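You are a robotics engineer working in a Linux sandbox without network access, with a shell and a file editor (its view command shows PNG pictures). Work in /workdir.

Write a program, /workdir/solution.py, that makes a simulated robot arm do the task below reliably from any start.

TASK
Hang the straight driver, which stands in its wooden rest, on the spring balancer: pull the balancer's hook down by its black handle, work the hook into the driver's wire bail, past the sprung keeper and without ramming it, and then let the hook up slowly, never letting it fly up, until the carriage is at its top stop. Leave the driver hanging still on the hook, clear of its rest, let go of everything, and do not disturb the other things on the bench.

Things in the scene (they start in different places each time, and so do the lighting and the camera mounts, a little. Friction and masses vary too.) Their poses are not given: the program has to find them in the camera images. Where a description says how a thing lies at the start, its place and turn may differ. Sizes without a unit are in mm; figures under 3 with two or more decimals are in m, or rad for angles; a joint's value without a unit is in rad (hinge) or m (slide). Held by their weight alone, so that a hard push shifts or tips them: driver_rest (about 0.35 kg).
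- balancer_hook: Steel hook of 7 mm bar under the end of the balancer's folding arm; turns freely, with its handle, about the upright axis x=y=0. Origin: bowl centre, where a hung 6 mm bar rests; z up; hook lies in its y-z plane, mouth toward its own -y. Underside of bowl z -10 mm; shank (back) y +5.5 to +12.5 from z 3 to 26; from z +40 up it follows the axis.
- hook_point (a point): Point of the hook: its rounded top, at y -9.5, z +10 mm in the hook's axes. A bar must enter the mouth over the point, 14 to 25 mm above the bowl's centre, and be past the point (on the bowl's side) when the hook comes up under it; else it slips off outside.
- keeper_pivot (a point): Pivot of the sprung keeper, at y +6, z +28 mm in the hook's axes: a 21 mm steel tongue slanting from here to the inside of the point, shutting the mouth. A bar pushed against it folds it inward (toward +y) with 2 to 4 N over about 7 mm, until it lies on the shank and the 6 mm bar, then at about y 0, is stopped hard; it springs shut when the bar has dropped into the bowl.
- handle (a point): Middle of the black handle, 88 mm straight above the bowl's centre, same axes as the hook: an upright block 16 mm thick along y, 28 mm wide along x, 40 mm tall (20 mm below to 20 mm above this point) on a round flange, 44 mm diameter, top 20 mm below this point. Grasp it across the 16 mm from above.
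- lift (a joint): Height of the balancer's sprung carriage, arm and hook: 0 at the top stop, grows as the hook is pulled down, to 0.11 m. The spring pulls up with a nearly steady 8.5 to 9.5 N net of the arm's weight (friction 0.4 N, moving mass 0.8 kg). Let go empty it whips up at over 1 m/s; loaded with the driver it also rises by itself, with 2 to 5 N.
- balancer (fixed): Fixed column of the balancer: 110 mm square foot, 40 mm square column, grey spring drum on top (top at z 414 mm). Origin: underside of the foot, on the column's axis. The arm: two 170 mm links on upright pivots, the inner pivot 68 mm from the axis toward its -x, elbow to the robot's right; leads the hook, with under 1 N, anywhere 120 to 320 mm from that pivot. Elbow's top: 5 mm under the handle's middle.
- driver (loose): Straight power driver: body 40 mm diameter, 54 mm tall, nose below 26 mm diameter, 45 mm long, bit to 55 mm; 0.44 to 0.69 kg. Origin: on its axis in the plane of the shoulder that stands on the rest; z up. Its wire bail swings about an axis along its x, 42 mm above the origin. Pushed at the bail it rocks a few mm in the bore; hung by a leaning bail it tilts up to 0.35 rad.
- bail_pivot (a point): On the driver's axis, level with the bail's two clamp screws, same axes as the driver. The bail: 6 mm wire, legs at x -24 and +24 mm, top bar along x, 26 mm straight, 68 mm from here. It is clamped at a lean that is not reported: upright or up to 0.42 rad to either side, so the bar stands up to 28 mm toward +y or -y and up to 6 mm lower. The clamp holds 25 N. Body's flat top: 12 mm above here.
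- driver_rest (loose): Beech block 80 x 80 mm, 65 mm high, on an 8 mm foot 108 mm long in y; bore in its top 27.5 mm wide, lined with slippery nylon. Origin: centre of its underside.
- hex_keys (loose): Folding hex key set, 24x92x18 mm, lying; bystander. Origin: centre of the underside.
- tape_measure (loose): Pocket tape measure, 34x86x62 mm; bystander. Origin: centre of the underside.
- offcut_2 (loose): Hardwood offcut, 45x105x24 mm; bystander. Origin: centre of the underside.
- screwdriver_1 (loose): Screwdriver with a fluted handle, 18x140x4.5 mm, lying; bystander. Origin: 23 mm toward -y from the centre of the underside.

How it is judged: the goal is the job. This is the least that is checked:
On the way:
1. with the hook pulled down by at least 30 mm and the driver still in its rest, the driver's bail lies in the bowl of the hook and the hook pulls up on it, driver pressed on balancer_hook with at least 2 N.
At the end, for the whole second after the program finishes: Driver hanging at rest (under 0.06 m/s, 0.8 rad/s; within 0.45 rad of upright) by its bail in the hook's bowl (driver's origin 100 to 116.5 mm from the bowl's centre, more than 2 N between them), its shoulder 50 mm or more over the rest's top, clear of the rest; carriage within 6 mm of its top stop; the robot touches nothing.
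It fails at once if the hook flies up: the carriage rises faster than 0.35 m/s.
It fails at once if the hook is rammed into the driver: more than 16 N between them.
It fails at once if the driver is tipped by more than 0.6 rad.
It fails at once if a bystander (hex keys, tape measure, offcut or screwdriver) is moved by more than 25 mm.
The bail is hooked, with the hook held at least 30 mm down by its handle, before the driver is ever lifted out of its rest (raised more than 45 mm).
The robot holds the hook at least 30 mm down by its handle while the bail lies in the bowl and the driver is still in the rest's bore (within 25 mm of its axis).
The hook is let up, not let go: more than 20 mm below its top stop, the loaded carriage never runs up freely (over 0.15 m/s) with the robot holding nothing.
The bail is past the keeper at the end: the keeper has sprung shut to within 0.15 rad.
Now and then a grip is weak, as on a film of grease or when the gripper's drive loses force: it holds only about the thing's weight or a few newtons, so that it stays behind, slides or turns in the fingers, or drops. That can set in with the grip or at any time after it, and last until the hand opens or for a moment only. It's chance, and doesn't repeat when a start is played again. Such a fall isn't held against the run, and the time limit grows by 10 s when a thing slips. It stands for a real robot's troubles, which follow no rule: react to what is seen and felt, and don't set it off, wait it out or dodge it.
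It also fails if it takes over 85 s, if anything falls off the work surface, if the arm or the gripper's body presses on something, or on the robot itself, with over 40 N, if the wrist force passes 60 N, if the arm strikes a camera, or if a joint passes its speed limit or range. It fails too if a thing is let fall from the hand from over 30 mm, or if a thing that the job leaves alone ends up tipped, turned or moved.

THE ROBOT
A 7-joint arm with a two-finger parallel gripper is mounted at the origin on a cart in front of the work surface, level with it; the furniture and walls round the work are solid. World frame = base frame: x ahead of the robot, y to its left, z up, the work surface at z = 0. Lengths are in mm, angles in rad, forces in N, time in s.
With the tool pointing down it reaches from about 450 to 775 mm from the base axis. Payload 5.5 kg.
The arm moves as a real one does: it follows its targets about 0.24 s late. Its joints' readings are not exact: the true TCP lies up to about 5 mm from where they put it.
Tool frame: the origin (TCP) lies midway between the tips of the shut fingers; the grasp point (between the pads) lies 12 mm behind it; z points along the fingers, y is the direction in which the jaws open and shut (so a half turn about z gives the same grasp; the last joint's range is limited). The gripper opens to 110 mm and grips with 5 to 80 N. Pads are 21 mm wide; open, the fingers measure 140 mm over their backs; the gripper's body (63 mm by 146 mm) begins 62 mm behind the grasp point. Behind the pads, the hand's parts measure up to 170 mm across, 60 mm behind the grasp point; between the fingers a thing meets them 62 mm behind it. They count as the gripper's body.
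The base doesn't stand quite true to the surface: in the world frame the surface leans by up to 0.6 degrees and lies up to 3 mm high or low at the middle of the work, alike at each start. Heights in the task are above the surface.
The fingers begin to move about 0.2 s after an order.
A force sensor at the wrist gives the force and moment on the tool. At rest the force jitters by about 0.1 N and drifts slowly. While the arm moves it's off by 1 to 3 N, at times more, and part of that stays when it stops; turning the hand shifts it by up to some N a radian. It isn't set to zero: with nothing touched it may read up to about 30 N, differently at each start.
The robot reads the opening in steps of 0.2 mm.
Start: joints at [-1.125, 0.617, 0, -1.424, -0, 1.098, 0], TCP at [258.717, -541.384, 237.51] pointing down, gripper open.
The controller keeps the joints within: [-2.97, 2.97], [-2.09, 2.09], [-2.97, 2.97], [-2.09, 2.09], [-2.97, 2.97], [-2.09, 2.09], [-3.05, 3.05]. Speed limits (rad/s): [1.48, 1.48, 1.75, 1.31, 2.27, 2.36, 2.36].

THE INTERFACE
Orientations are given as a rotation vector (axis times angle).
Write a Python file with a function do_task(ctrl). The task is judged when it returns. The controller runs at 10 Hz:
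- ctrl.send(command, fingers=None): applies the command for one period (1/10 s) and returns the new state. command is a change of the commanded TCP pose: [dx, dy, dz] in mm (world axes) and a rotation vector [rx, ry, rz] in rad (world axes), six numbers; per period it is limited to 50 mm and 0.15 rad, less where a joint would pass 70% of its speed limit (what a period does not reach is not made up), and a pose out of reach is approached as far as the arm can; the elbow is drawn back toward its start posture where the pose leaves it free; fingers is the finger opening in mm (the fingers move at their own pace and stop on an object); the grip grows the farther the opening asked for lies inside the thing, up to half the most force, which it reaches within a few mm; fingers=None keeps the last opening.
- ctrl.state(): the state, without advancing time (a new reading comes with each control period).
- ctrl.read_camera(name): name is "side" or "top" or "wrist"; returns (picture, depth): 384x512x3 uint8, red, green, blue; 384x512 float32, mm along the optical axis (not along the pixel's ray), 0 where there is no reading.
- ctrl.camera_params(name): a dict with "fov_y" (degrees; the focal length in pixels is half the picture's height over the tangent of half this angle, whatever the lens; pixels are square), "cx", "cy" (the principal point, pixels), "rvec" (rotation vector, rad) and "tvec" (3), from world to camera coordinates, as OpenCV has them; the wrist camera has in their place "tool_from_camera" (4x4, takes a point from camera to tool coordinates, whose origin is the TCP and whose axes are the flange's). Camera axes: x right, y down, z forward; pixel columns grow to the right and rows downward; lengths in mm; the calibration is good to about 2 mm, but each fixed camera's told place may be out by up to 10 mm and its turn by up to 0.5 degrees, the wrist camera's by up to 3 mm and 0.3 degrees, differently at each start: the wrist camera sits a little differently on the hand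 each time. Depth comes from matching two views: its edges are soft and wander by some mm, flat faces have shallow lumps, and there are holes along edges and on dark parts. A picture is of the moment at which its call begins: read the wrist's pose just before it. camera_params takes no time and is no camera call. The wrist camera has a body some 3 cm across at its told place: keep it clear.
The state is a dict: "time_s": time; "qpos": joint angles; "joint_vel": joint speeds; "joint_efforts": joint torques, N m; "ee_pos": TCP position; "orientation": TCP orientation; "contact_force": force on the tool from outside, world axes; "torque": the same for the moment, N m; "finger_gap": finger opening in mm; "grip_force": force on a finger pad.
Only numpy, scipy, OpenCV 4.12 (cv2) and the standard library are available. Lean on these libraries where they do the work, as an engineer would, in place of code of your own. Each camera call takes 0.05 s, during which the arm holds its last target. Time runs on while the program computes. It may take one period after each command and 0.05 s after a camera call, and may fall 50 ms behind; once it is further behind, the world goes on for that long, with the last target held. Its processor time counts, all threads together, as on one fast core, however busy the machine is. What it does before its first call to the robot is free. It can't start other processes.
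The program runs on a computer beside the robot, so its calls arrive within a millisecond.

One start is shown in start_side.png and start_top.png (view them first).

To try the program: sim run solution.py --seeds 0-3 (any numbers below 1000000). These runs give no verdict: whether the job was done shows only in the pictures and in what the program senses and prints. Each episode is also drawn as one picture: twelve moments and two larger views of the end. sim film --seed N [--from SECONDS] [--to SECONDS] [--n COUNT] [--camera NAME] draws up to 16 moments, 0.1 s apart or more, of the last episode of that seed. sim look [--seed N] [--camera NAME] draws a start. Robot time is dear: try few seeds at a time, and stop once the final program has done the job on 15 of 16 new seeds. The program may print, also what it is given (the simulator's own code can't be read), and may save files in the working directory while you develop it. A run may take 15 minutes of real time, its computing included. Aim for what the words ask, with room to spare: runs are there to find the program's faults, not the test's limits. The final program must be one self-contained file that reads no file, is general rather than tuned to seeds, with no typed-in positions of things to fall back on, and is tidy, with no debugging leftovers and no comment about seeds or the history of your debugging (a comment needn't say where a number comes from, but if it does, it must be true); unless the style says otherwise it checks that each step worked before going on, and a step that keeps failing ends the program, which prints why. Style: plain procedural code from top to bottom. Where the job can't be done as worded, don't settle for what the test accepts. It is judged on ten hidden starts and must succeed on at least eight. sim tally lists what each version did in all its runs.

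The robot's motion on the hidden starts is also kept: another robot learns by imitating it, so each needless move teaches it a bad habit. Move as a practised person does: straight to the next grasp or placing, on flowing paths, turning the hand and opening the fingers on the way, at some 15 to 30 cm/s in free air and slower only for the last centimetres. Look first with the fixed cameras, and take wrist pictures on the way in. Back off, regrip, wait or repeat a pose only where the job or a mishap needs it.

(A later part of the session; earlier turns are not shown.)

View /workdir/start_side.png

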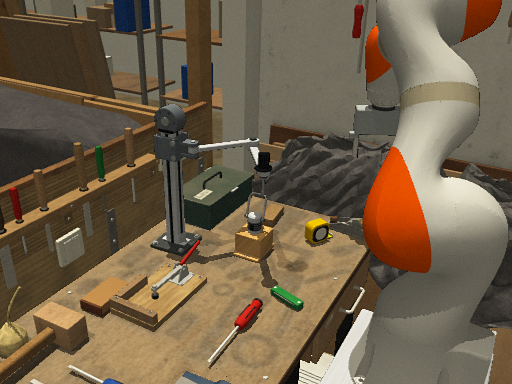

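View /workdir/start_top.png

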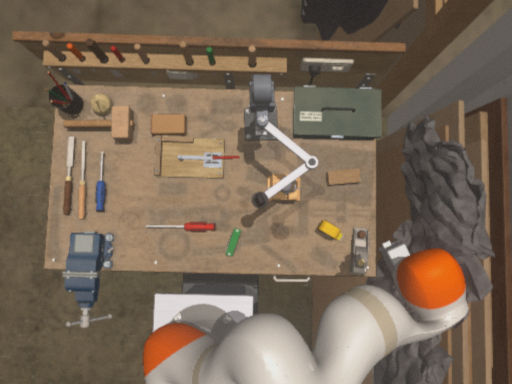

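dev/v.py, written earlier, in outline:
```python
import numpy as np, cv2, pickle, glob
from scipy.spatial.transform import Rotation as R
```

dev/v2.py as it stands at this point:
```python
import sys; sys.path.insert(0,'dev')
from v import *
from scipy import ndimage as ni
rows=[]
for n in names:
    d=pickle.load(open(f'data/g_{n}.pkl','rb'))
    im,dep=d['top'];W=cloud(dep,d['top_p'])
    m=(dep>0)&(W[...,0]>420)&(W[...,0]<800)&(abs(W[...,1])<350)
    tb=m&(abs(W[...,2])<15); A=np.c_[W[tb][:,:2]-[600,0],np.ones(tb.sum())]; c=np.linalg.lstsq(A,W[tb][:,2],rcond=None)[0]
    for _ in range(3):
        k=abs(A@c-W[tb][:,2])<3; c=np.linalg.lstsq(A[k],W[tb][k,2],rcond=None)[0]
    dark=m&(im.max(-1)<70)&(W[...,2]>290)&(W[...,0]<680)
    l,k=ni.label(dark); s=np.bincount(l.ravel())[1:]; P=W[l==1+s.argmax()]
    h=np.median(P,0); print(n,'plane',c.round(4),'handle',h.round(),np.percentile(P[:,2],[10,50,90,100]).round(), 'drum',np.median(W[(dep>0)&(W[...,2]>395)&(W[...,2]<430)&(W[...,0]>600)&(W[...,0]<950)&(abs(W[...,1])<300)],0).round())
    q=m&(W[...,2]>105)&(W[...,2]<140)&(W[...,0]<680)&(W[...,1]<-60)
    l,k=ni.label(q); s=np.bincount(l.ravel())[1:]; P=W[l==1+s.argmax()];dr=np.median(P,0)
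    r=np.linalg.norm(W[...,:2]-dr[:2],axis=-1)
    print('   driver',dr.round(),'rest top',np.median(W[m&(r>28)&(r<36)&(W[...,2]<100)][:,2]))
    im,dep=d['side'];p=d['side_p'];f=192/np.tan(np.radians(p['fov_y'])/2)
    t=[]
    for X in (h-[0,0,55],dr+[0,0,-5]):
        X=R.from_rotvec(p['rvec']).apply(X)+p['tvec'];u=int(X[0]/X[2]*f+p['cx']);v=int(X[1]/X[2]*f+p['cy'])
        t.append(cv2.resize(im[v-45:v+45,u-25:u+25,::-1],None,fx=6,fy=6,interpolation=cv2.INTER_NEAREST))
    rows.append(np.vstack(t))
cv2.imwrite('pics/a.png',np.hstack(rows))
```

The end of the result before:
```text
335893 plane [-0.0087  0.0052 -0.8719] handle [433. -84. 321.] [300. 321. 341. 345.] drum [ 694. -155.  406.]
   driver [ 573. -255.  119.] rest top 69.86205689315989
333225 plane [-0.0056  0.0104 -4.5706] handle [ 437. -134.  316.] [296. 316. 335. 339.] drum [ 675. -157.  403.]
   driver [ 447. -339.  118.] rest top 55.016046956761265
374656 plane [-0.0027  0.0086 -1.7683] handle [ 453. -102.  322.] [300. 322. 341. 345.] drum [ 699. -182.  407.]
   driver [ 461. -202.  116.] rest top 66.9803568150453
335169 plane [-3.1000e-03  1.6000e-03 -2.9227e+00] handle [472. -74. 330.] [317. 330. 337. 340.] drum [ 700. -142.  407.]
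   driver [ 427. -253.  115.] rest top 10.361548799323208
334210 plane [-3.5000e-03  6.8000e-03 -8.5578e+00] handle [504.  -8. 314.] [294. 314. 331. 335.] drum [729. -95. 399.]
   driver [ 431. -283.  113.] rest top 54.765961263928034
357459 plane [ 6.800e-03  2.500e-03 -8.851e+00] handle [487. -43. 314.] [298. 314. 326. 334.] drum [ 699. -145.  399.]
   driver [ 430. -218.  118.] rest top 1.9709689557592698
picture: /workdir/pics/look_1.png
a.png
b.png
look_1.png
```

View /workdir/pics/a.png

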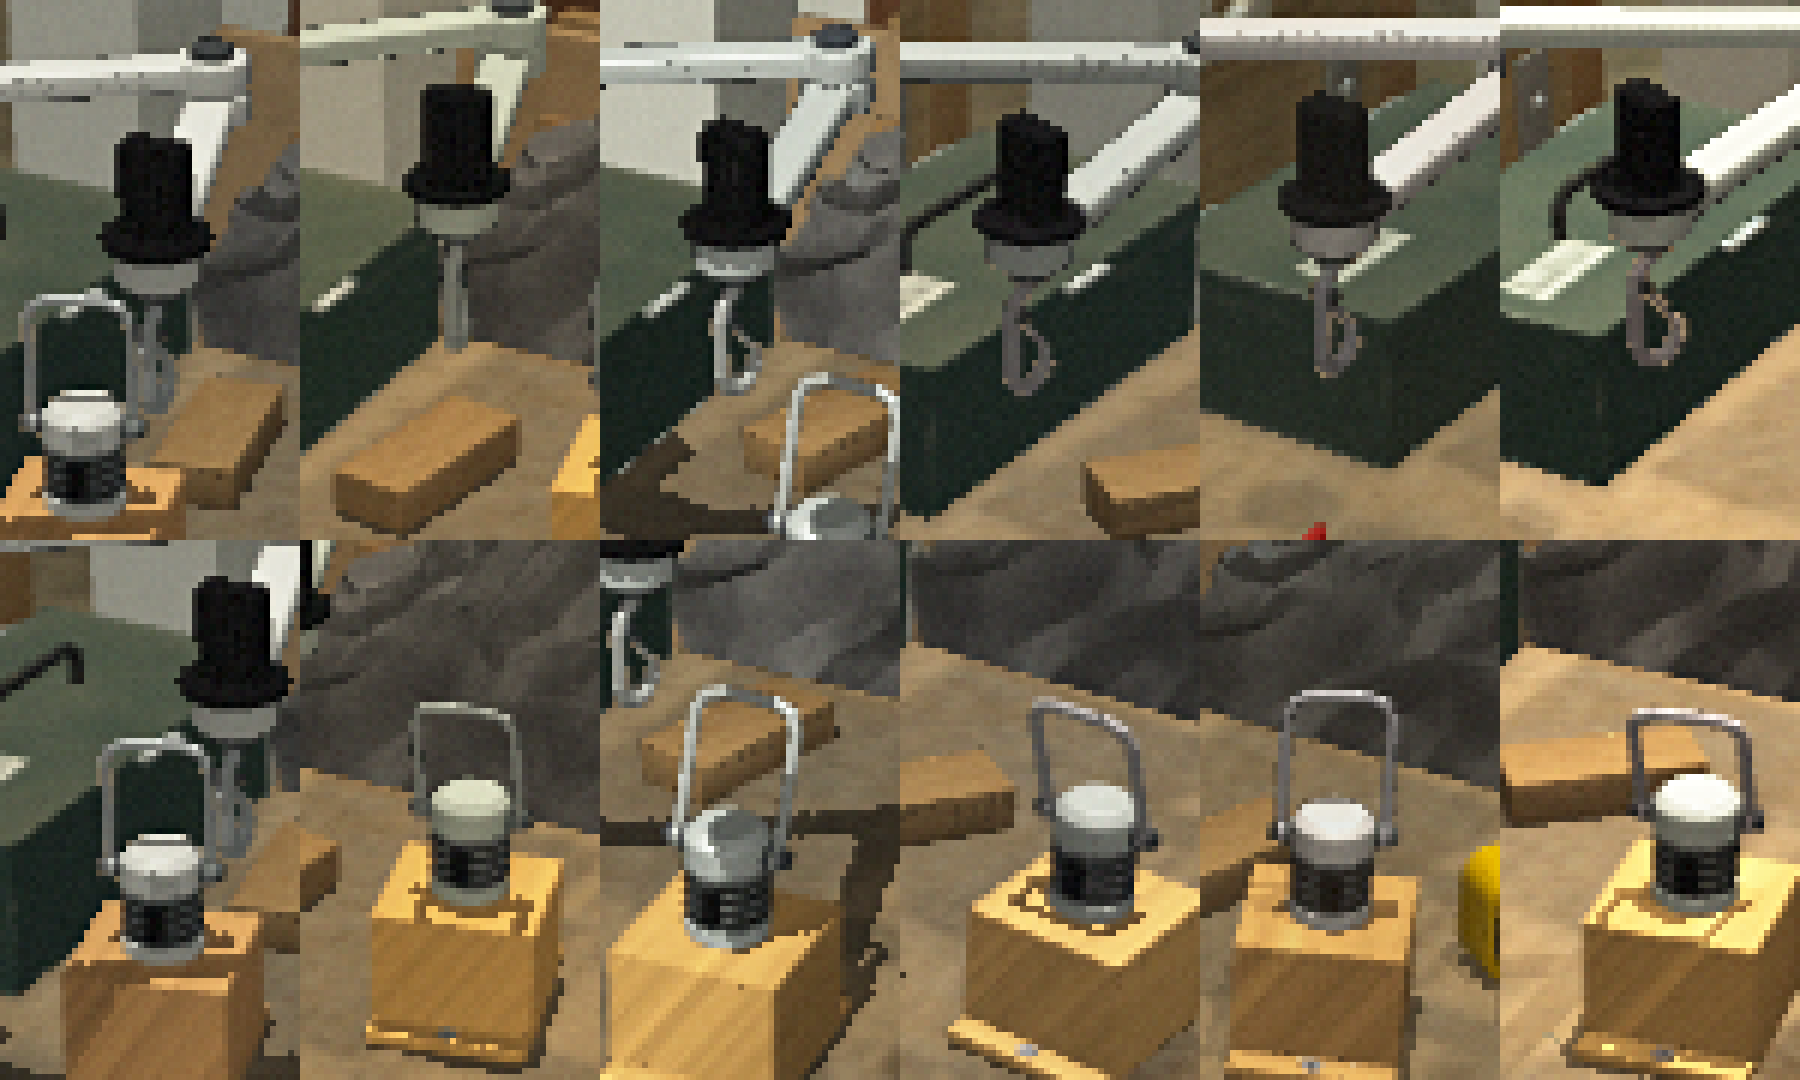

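```bash
cd /workdir; cat > dev/coarse.py <<'E'
import numpy as np, cv2
from scipy.spatial.transform import Rotation as Rot
from scipy import ndimage, optimize
def mkview(rgb,depth,p,state=None):
    if 'tool_from_camera' in p:
        T=np.asarray(p['tool_from_camera']); Rt=Rot.from_rotvec(state['orientation']).as_matrix()
        R=Rt@T[:3,:3]; eye=Rt@T[:3,3]+state['ee_pos']
    else:
        R=Rot.from_rotvec(p['rvec']).as_matrix().T; eye=-R@p['tvec']
    return dict(rgb=rgb,depth=depth,R=R,eye=eye,f=192/np.tan(np.radians(p['fov_y'])/2),c=np.array([p['cx'],p['cy']]))
def cloud(v):
    r,c=np.nonzero(v['depth']>0); d=v['depth'][r,c]
    P=np.c_[(c-v['c'][0])/v['f']*d,(r-v['c'][1])/v['f']*d,d]
    return P@v['R'].T+v['eye'], v['rgb'][r,c]
def project(v,P):
    Q=(P-v['eye'])@v['R']; return Q[...,:2]/Q[...,2:]*v['f']+v['c']
CELL=3.;LO=np.array([330.,-480.]);N=(150,260)
def grid(P):
    ij=((P[:,:2]-LO)/CELL).astype(int); k=((ij>=0)&(ij<N)).all(1)
    g=np.zeros(N,np.float32); g[ij[k,0],ij[k,1]]=1; return g
def disc(r0,r1):
    n=int(r1/CELL)+1; r=np.hypot(*np.mgrid[-n:n+1,-n:n+1])*CELL; k=((r>=r0)&(r<=r1)).astype(np.float32); return k/k.sum()
def share(P,r0,r1): return cv2.filter2D(grid(P),-1,disc(r0,r1),borderType=cv2.BORDER_CONSTANT)
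def peak(s): return LO+(np.array(np.unravel_index(s.argmax(),s.shape))+.5)*CELL, s.max()
def coarse(top,side):
    out=[]
    for v in (top,side):
        P,C=cloud(v); k=(P[:,0]>330)&(P[:,0]<780)&(P[:,1]>-480)&(P[:,1]<300)&(P[:,2]>-25)&(P[:,2]<430); P,C=P[k],C[k]
        P[:,2]-=np.median(P[P[:,2]<15,2]); out.append((P,C))
    P=np.vstack([o[0] for o in out]);C=np.vstack([o[1] for o in out]);z=P[:,2]
    h,sh=peak(share(P[(C.max(1)<70)&(z>285)&(z<355)],0,22)-3*share(P[z>365],0,60))
    d,sd=peak(share(P[(z>100)&(z<130)],0,20)+share(P[abs(z-65)<8],24,40)-2*share(P[(z>45)&(z<130)],62,75))
    r=np.linalg.norm(P[:,:2]-d,axis=1)
    Q=P[(r<62)&(z>25)&(z<72)][:,:2]-d
    ang=np.radians(np.arange(-45,45,1.)); 
    def area(a):
        U=Q@np.array([[np.cos(a),-np.sin(a)],[np.sin(a),np.cos(a)]]); return np.prod(np.diff(np.percentile(U,[2,98],axis=0),axis=0))
    a=min(ang,key=area)
    hz=np.percentile(P[(np.linalg.norm(P[:,:2]-h,axis=1)<15)&(z>285),2],90)
    return h,sh,hz,d,sd,a
if __name__=='__main__':
    import pickle
    from v import names
    for n in names:
        d=pickle.load(open(f'data/g_{n}.pkl','rb'))
        print(coarse(mkview(*d['top'],d['top_p']),mkview(*d['side'],d['side_p'])))
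E
python3 dev/coarse.py
cat > dev/ex1_body.py <<'E'
import pickle
def do_task(ctrl):
    log=[];shots=[]
    def shot(n):
        s=ctrl.state(); im,dep=ctrl.read_camera(n); v=mkview(im,dep,ctrl.camera_params(n),s); v['name']=n; v['state']=s; shots.append(v); return v
    top=shot('top');side=shot('side')
    h,sh,hz,d,sd,a=coarse(top,side); print(h,hz,d,a)
    s=ctrl.state(); cur=dict(p=s['ee_pos'].copy(),R=Rot.from_rotvec(s['orientation']))
    def hand(yaw): return Rot.from_euler('z',yaw)*Rot.from_rotvec([0,np.pi,0])
    def step(p,R,f=None):
        s=ctrl.send(np.r_[p-cur['p'],(R*cur['R'].inv()).as_rotvec()],f); cur['p']=p.copy();cur['R']=R; log.append((s,p.copy())); return s
    def move(pts,yaw,T,f=None,every=0):
        pts=np.array([cur['p']]+list(pts),float);R0=cur['R'];dr=(hand(yaw)*R0.inv()).as_rotvec();n=int(T*10)
        for i in range(1,n+1):
            t=i/n;u=t*t*(3-2*t);Q=pts
            while len(Q)>1:Q=Q[:-1]*(1-u)+Q[1:]*u
            step(Q[0],Rot.from_rotvec(dr*u)*R0,f)
            if every and i%every==0: shot('wrist')
    def hold(n,f=None):
        for i in range(n): step(cur['p'],cur['R'],f)
    move([[cur['p'][0]+60,cur['p'][1]+100,390],[h[0],h[1]-100,385],[h[0],h[1],375]],0,3.0,50,3)
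    hold(6);shot('wrist')
    pickle.dump(dict(log=log,shots=shots,c=(h,hz,d,a)),open('/workdir/data/e1_%d.pkl'%int(h[0]+1000*abs(h[1])),'wb'))
E
cat dev/coarse.py | sed '/^if __name__/,$d' > dev/ex1.py; cat dev/ex1_body.py >> dev/ex1.py; sim run dev/ex1.py --seeds 0-3; ls data
```

```text
(array([430.5, -79.5]), np.float32(0.7457627), np.float64(337.8628844883352), array([ 571.5, -259.5]), np.float32(1.0780936), np.float64(0.22689280275926285))
(array([ 439.5, -133.5]), np.float32(0.72316384), np.float64(337.0279954661229), array([ 448.5, -352.5]), np.float32(1.2735065), np.float64(0.2617993877991494))
(array([457.5, -97.5]), np.float32(0.79096043), np.float64(340.3128188827649), array([ 463.5, -199.5]), np.float32(1.3154927), np.float64(-0.017453292519943295))
(array([472.5, -55.5]), np.float32(0.5875706), np.float64(337.432565415444), array([ 400.5, -256.5]), np.float32(1.3399309), np.float64(-0.05235987755982989))
(array([508.5,  -7.5]), np.float32(0.6723164), np.float64(336.6109504634127), array([ 430.5, -277.5]), np.float32(1.4054158), np.float64(0.3141592653589793))
(array([484.5, -40.5]), np.float32(0.6158192), np.float64(337.8276207553401), array([ 418.5, -241.5]), np.float32(1.5068852), np.float64(0.15707963267948966))
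seed 0: ran (5.6 s, 0.05 s of it while the program computed)
  peaks (forces smoothed over 0.04 s; joint_speed as a share of its limit): {'wrist_N': 1.3, 'joint_speed': 0.23}
  printed:
    [427.5 -82.5] 337.34832343186343 [ 568.5 -259.5] 0.33161255787892263
seed 1: ran (5.61 s, 0.06 s of it while the program computed)
  peaks (forces smoothed over 0.04 s; joint_speed as a share of its limit): {'wrist_N': 1.16, 'joint_speed': 0.2}
  printed:
    [ 436.5 -136.5] 336.33215672998074 [ 445.5 -349.5] 0.2617993877991494
seed 2: ran (5.61 s, 0.06 s of it while the program computed)
  peaks (forces smoothed over 0.04 s; joint_speed as a share of its limit): {'wrist_N': 1.3, 'joint_speed': 0.24}
  printed:
    [457.5 -97.5] 341.1418707156862 [ 463.5 -199.5] 0.08726646259971647
seed 3: ran (5.61 s, 0.06 s of it while the program computed)
  peaks (forces smoothed over 0.04 s; joint_speed as a share of its limit): {'wrist_N': 1.43, 'joint_speed': 0.28}
  printed:
    [472.5 -55.5] 338.35960303133663 [ 400.5 -256.5] -0.05235987755982989
seed 0 drawn, picture: /workdir/pics/film_10_0.png
seed 1 drawn, picture: /workdir/pics/film_10_1.png
seed 2 drawn, picture: /workdir/pics/film_10_2.png
seed 3 drawn, picture: /workdir/pics/film_10_3.png
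4 run
e1_136936.pkl
e1_55972.pkl
e1_82927.pkl
e1_97957.pkl
g_333225.pkl
g_334210.pkl
g_335169.pkl
g_335893.pkl
g_357459.pkl
g_374656.pkl
```

```bash
cd /workdir; cat > dev/show.py <<'E'
import sys,pickle,numpy as np,cv2
sys.path.insert(0,'dev')
from coarse import *
def zimg(v,lo=0,hi=360):
    r,c=np.mgrid[:384,:512];d=v['depth'];P=np.stack([(c-v['c'][0])/v['f']*d,(r-v['c'][1])/v['f']*d,d],-1)@v['R'].T+v['eye']
    z=cv2.applyColorMap(np.clip((P[...,2]-lo)/(hi-lo)*255,0,255).astype(np.uint8),cv2.COLORMAP_TURBO);z[d==0]=0;return z
if __name__=='__main__':
    d=pickle.load(open(sys.argv[1],'rb'));idx=[int(i) for i in sys.argv[2].split(',')]
    S=[d['shots'][i] for i in idx]
    for v in S: print(v['state']['time_s'],v['state']['ee_pos'].round(),v['eye'].round())
    t=[np.vstack([v['rgb'][...,::-1],zimg(v)]) for v in S]
    while len(t)%4: t.append(t[0]*0)
    cv2.imwrite(sys.argv[3],np.vstack([np.hstack(t[i:i+4]) for i in range(0,len(t),4)]))
E
python3 dev/show.py data/e1_82927.pkl 5,6,7,8,9,10,11,12 pics/a.png;python3 dev/show.py data/e1_55972.pkl 5,6,7,8,9,10,11,12 pics/b.png
```

View /workdir/pics/a.png

View /workdir/pics/b.png

```text
1.5 [ 312. -439.  325.] [ 358. -505.  462.]
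1.85 [ 344. -369.  353.] [ 399. -427.  490.]
2.2 [ 375. -290.  370.] [ 439. -338.  508.]
2.55 [ 401. -215.  378.] [ 472. -251.  515.]
2.9 [ 417. -154.  379.] [ 493. -179.  516.]
3.25 [ 425. -111.  377.] [ 503. -128.  515.]
3.6 [427. -89. 376.] [ 506. -100.  513.]
4.25 [427. -83. 375.] [507. -92. 513.]
1.5083 [ 320. -435.  325.] [ 366. -500.  462.]
1.8583 [ 360. -360.  353.] [ 415. -417.  490.]
2.2083 [ 401. -276.  370.] [ 465. -323.  508.]
2.5583 [ 435. -195.  377.] [ 506. -231.  515.]
2.9083 [ 458. -129.  379.] [ 534. -155.  516.]
3.2583 [469. -85. 377.] [ 547. -102.  515.]
3.6083 [472. -62. 376.] [551. -73. 513.]
4.2583 [472. -56. 375.] [552. -65. 513.]
```

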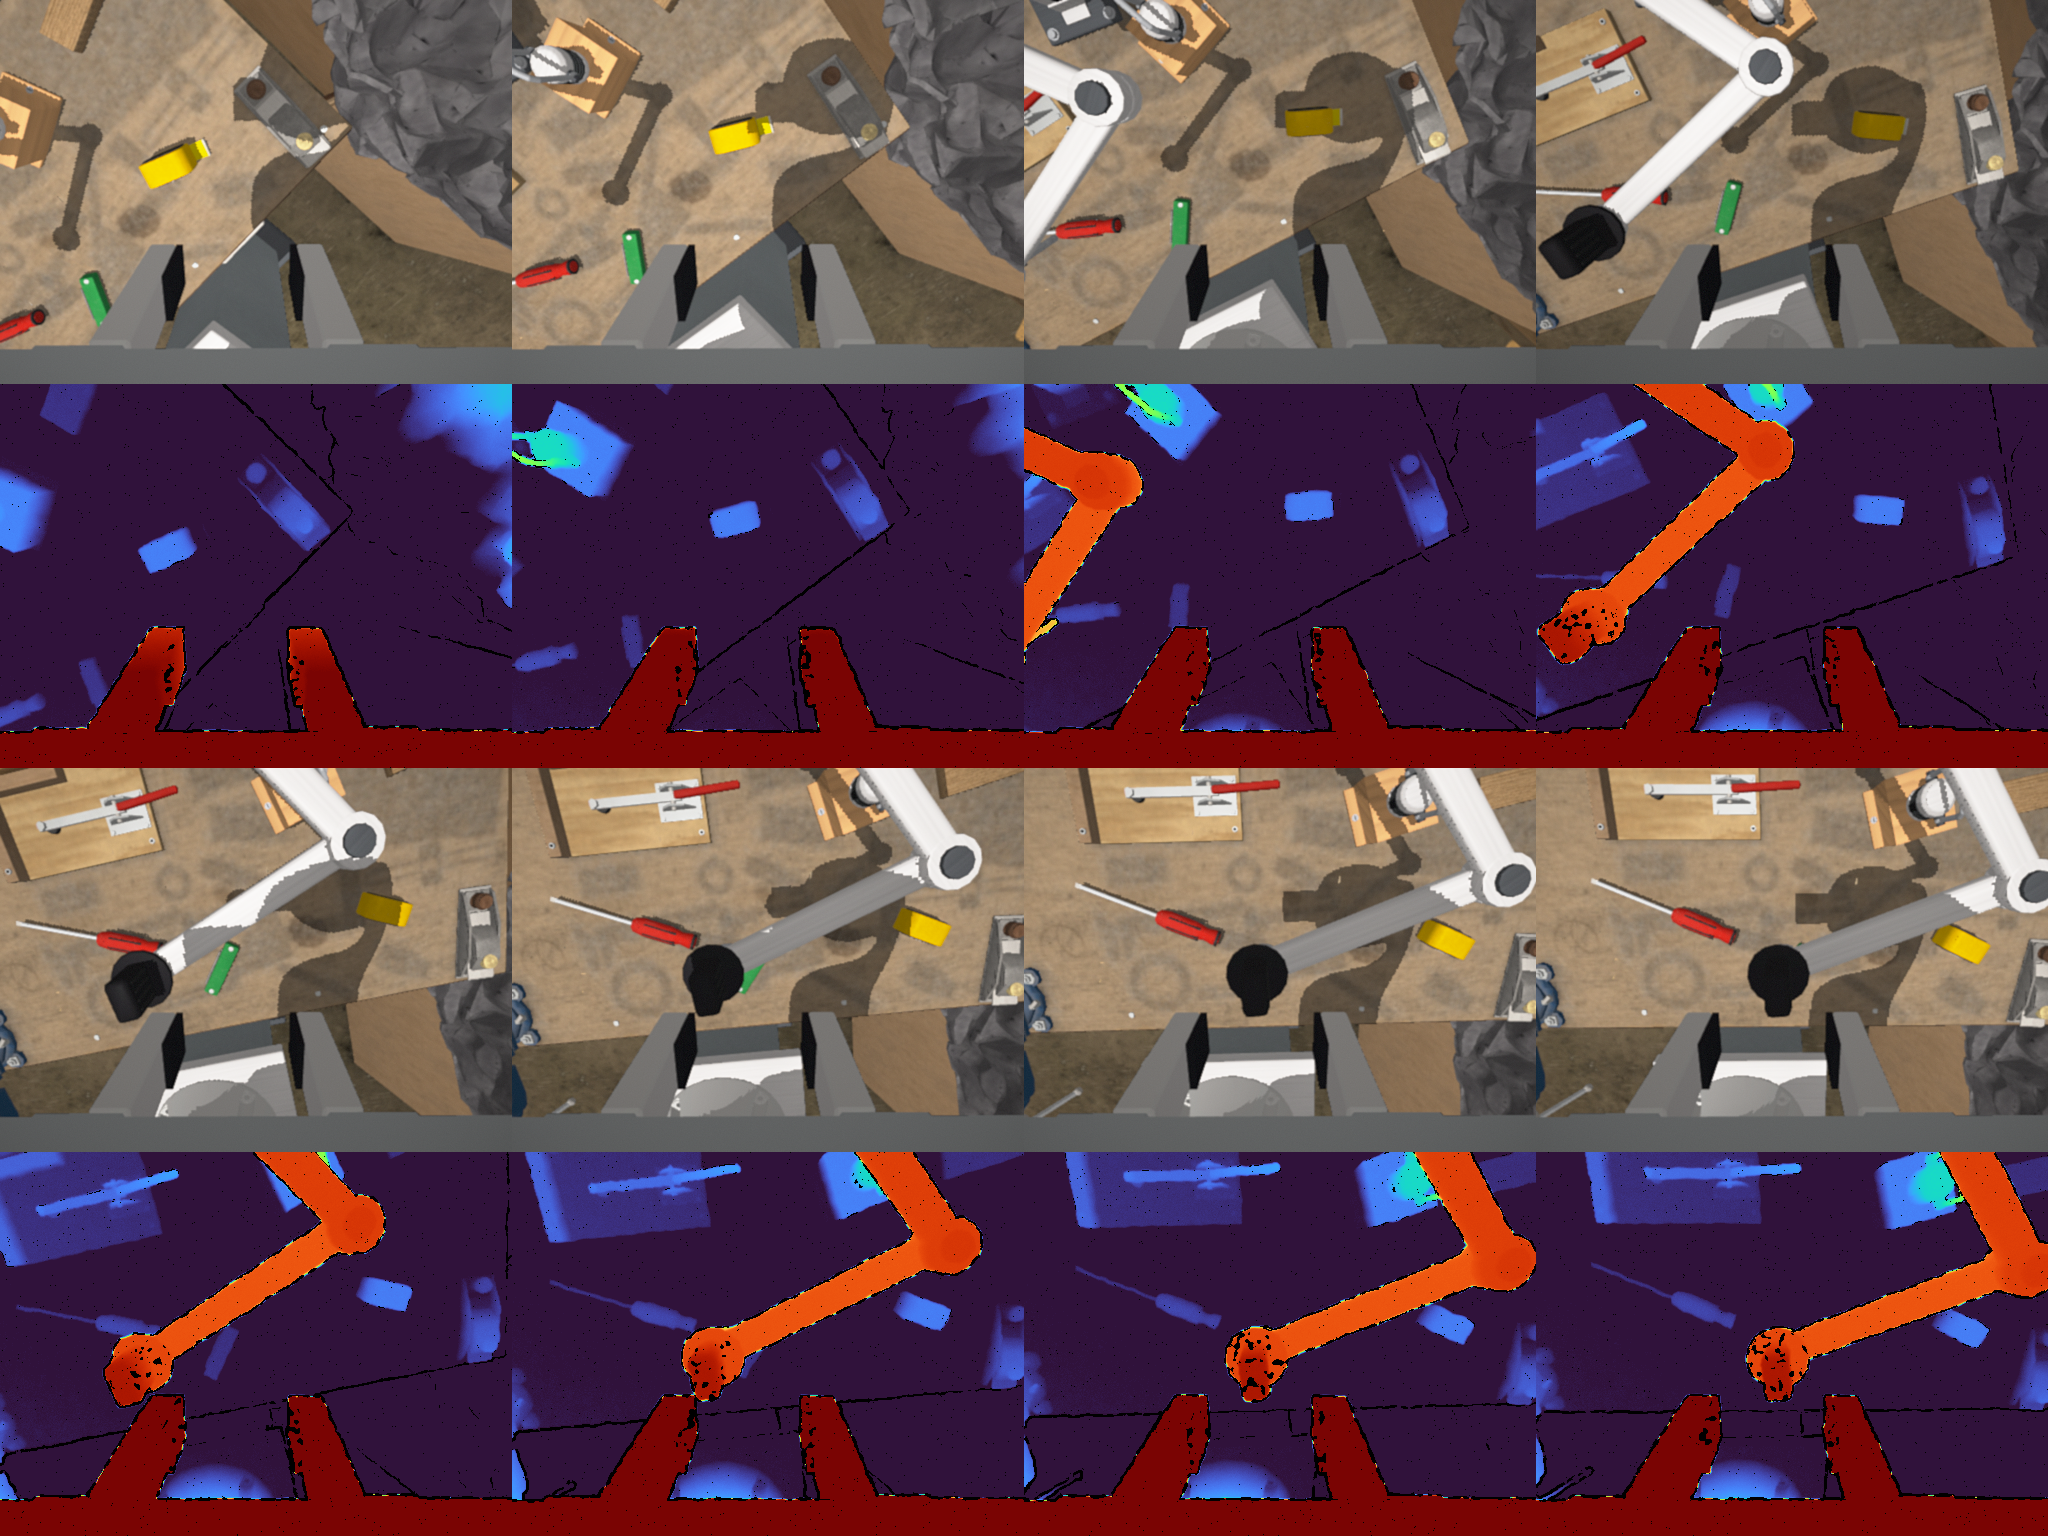

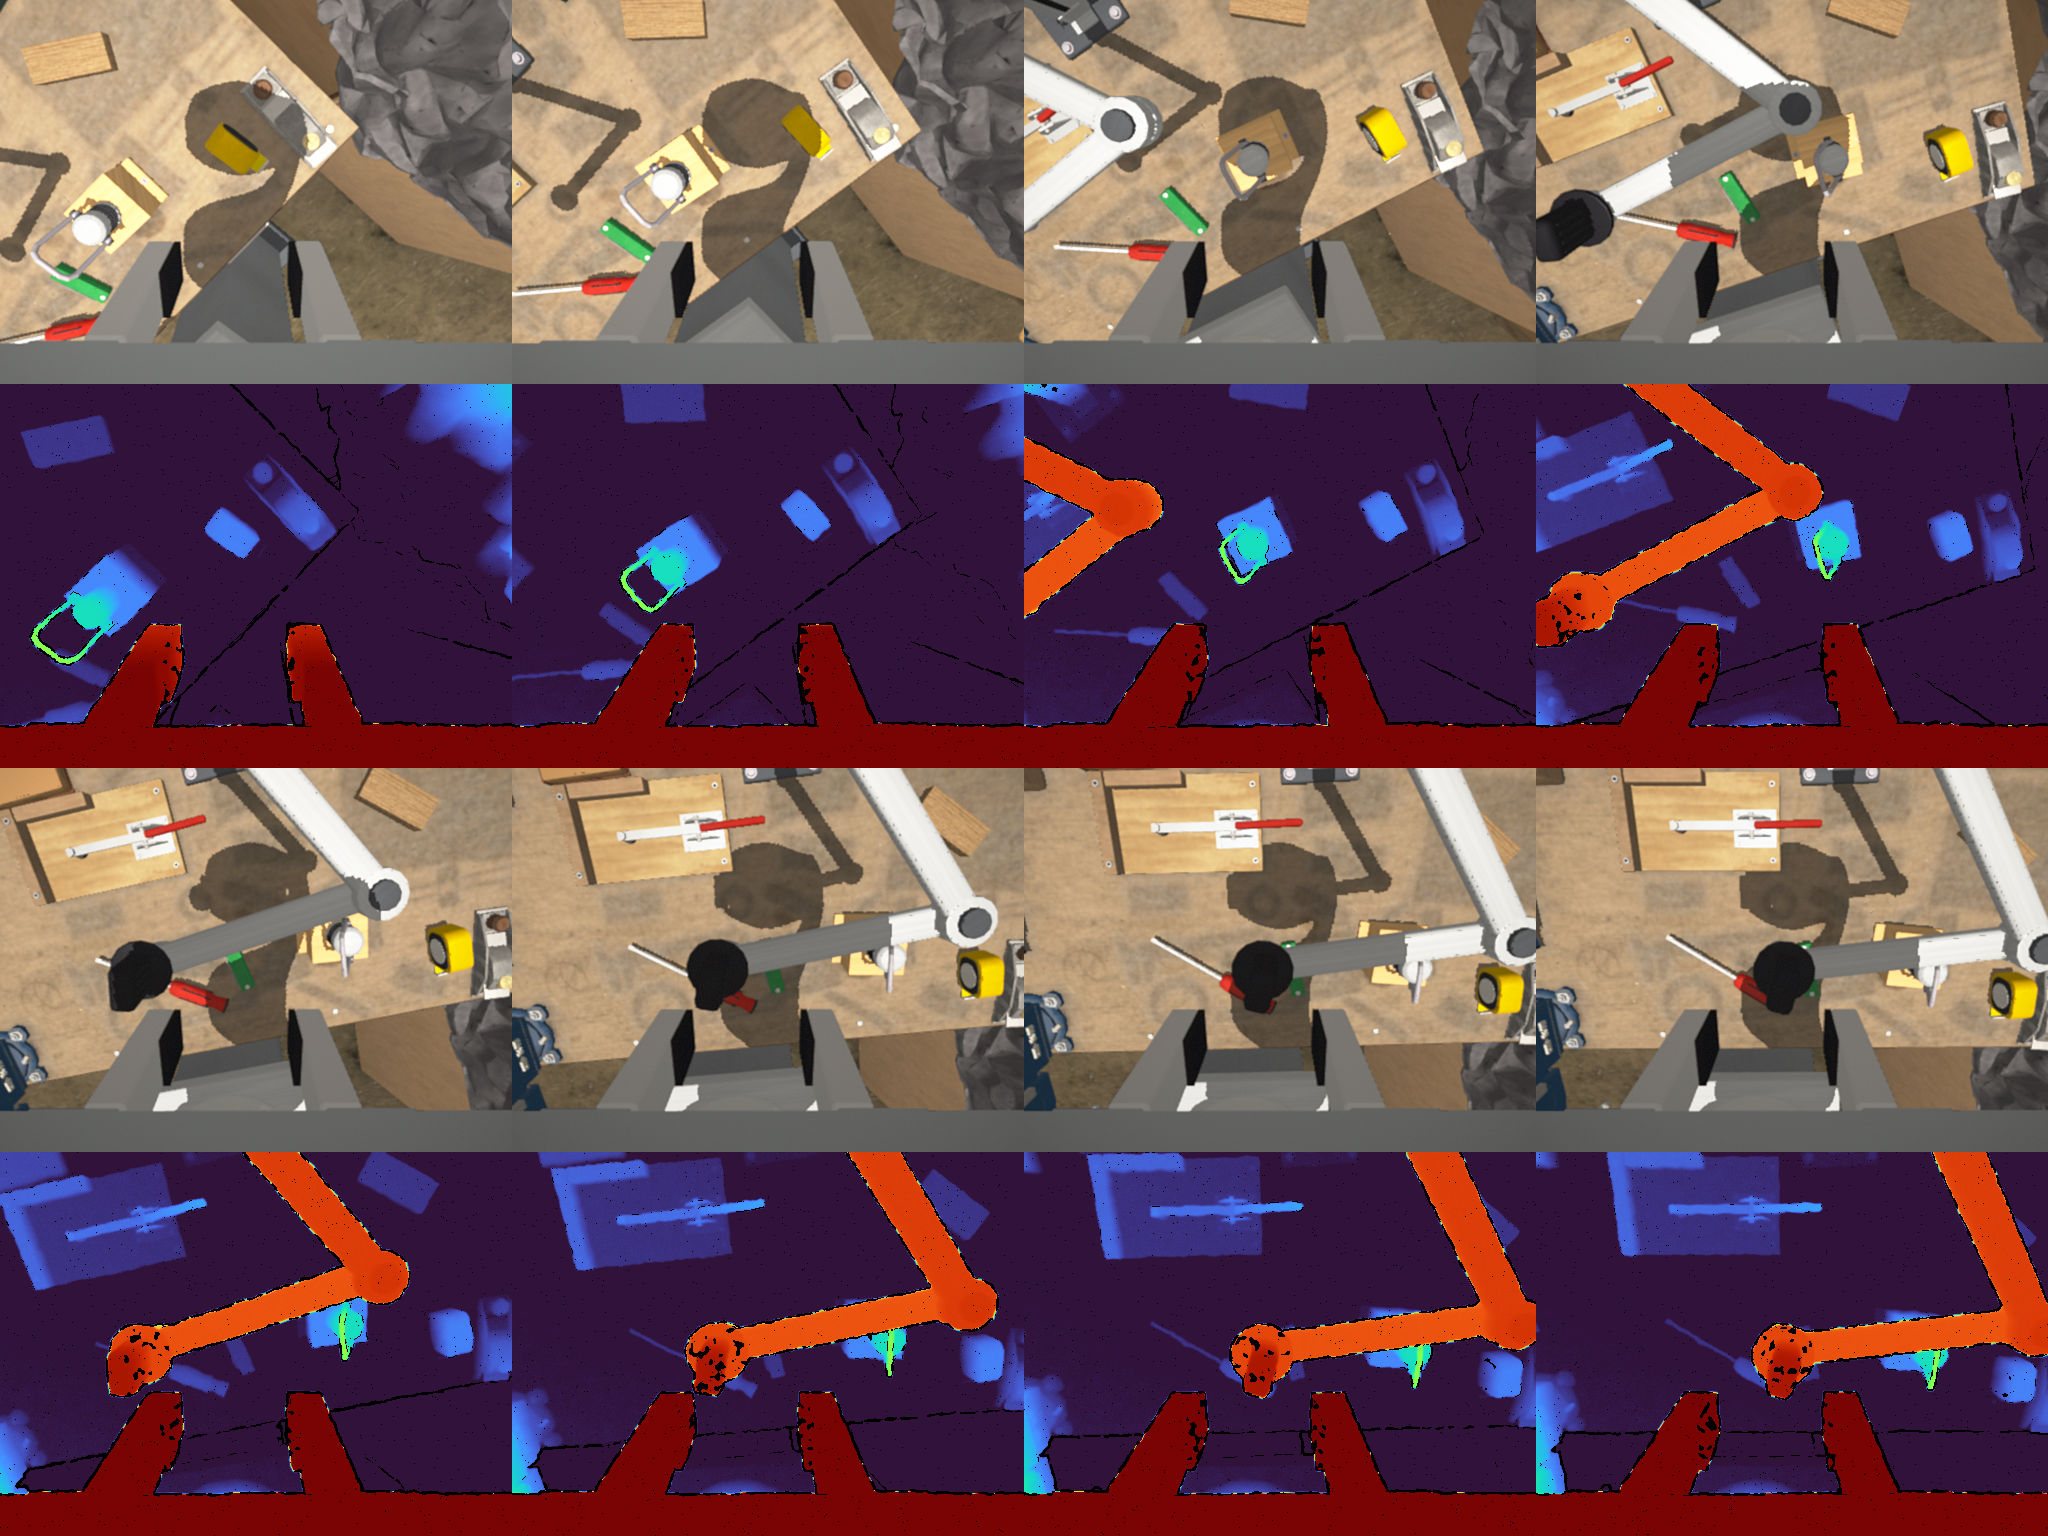

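```bash
cd /workdir; python3 -c "import matplotlib; print(matplotlib.__version__)"; cat > dev/pc.py <<'E'
import sys,pickle,numpy as np,cv2
sys.path.insert(0,'dev')
from coarse import *
COL=[(0,0,255),(0,160,0),(255,0,0),(0,160,255),(200,0,200),(160,160,0),(0,0,0),(120,120,120)]
def plot(Ps,c,half,S=480):
    t=[]
    for a,b in((1,0),(1,2),(0,2)):
        im=np.full((S,S,3),255,np.uint8);s=S/2/half
        for g in range(-int(half//10),int(half//10)+1):
            k=int(S/2+g*10*s);cv2.line(im,(k,0),(k,S),(225,)*3 if g else (150,)*3);cv2.line(im,(0,k),(S,k),(225,)*3 if g else (150,)*3)
        for i,P in enumerate(Ps):
            Q=P-c
            for q in Q[(abs(Q)<half).all(1)]: cv2.circle(im,(int(S/2-q[a]*s),int(S/2-q[b]*s)),1,COL[i%8],-1)
        t.append(im)
    return np.vstack(t)
if __name__=='__main__':
  o=[];o2=[]
  for n in ('82927','136936','97957','55972'):
    d=pickle.load(open(f'data/e1_{n}.pkl','rb'));h,hz,dr,a=d['c']
    o.append(plot([cloud(d['shots'][i])[0] for i in(9,10,12)],np.r_[h,320],40))
    o2.append(plot([(lambda P:P[P[:,2]>112])(cloud(d['shots'][i])[0]) for i in(5,6,7,8)],np.r_[dr,150],50))
  cv2.imwrite('pics/a.png',np.hstack(o));cv2.imwrite('pics/b.png',np.hstack(o2))
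E
python3 dev/pc.py
```

View /workdir/pics/a.png

View /workdir/pics/b.png

```text
Traceback (most recent call last):
  File "<string>", line 1, in <module>
    import matplotlib; print(matplotlib.__version__)
    ^^^^^^^^^^^^^^^^^
ModuleNotFoundError: No module named 'matplotlib'
```

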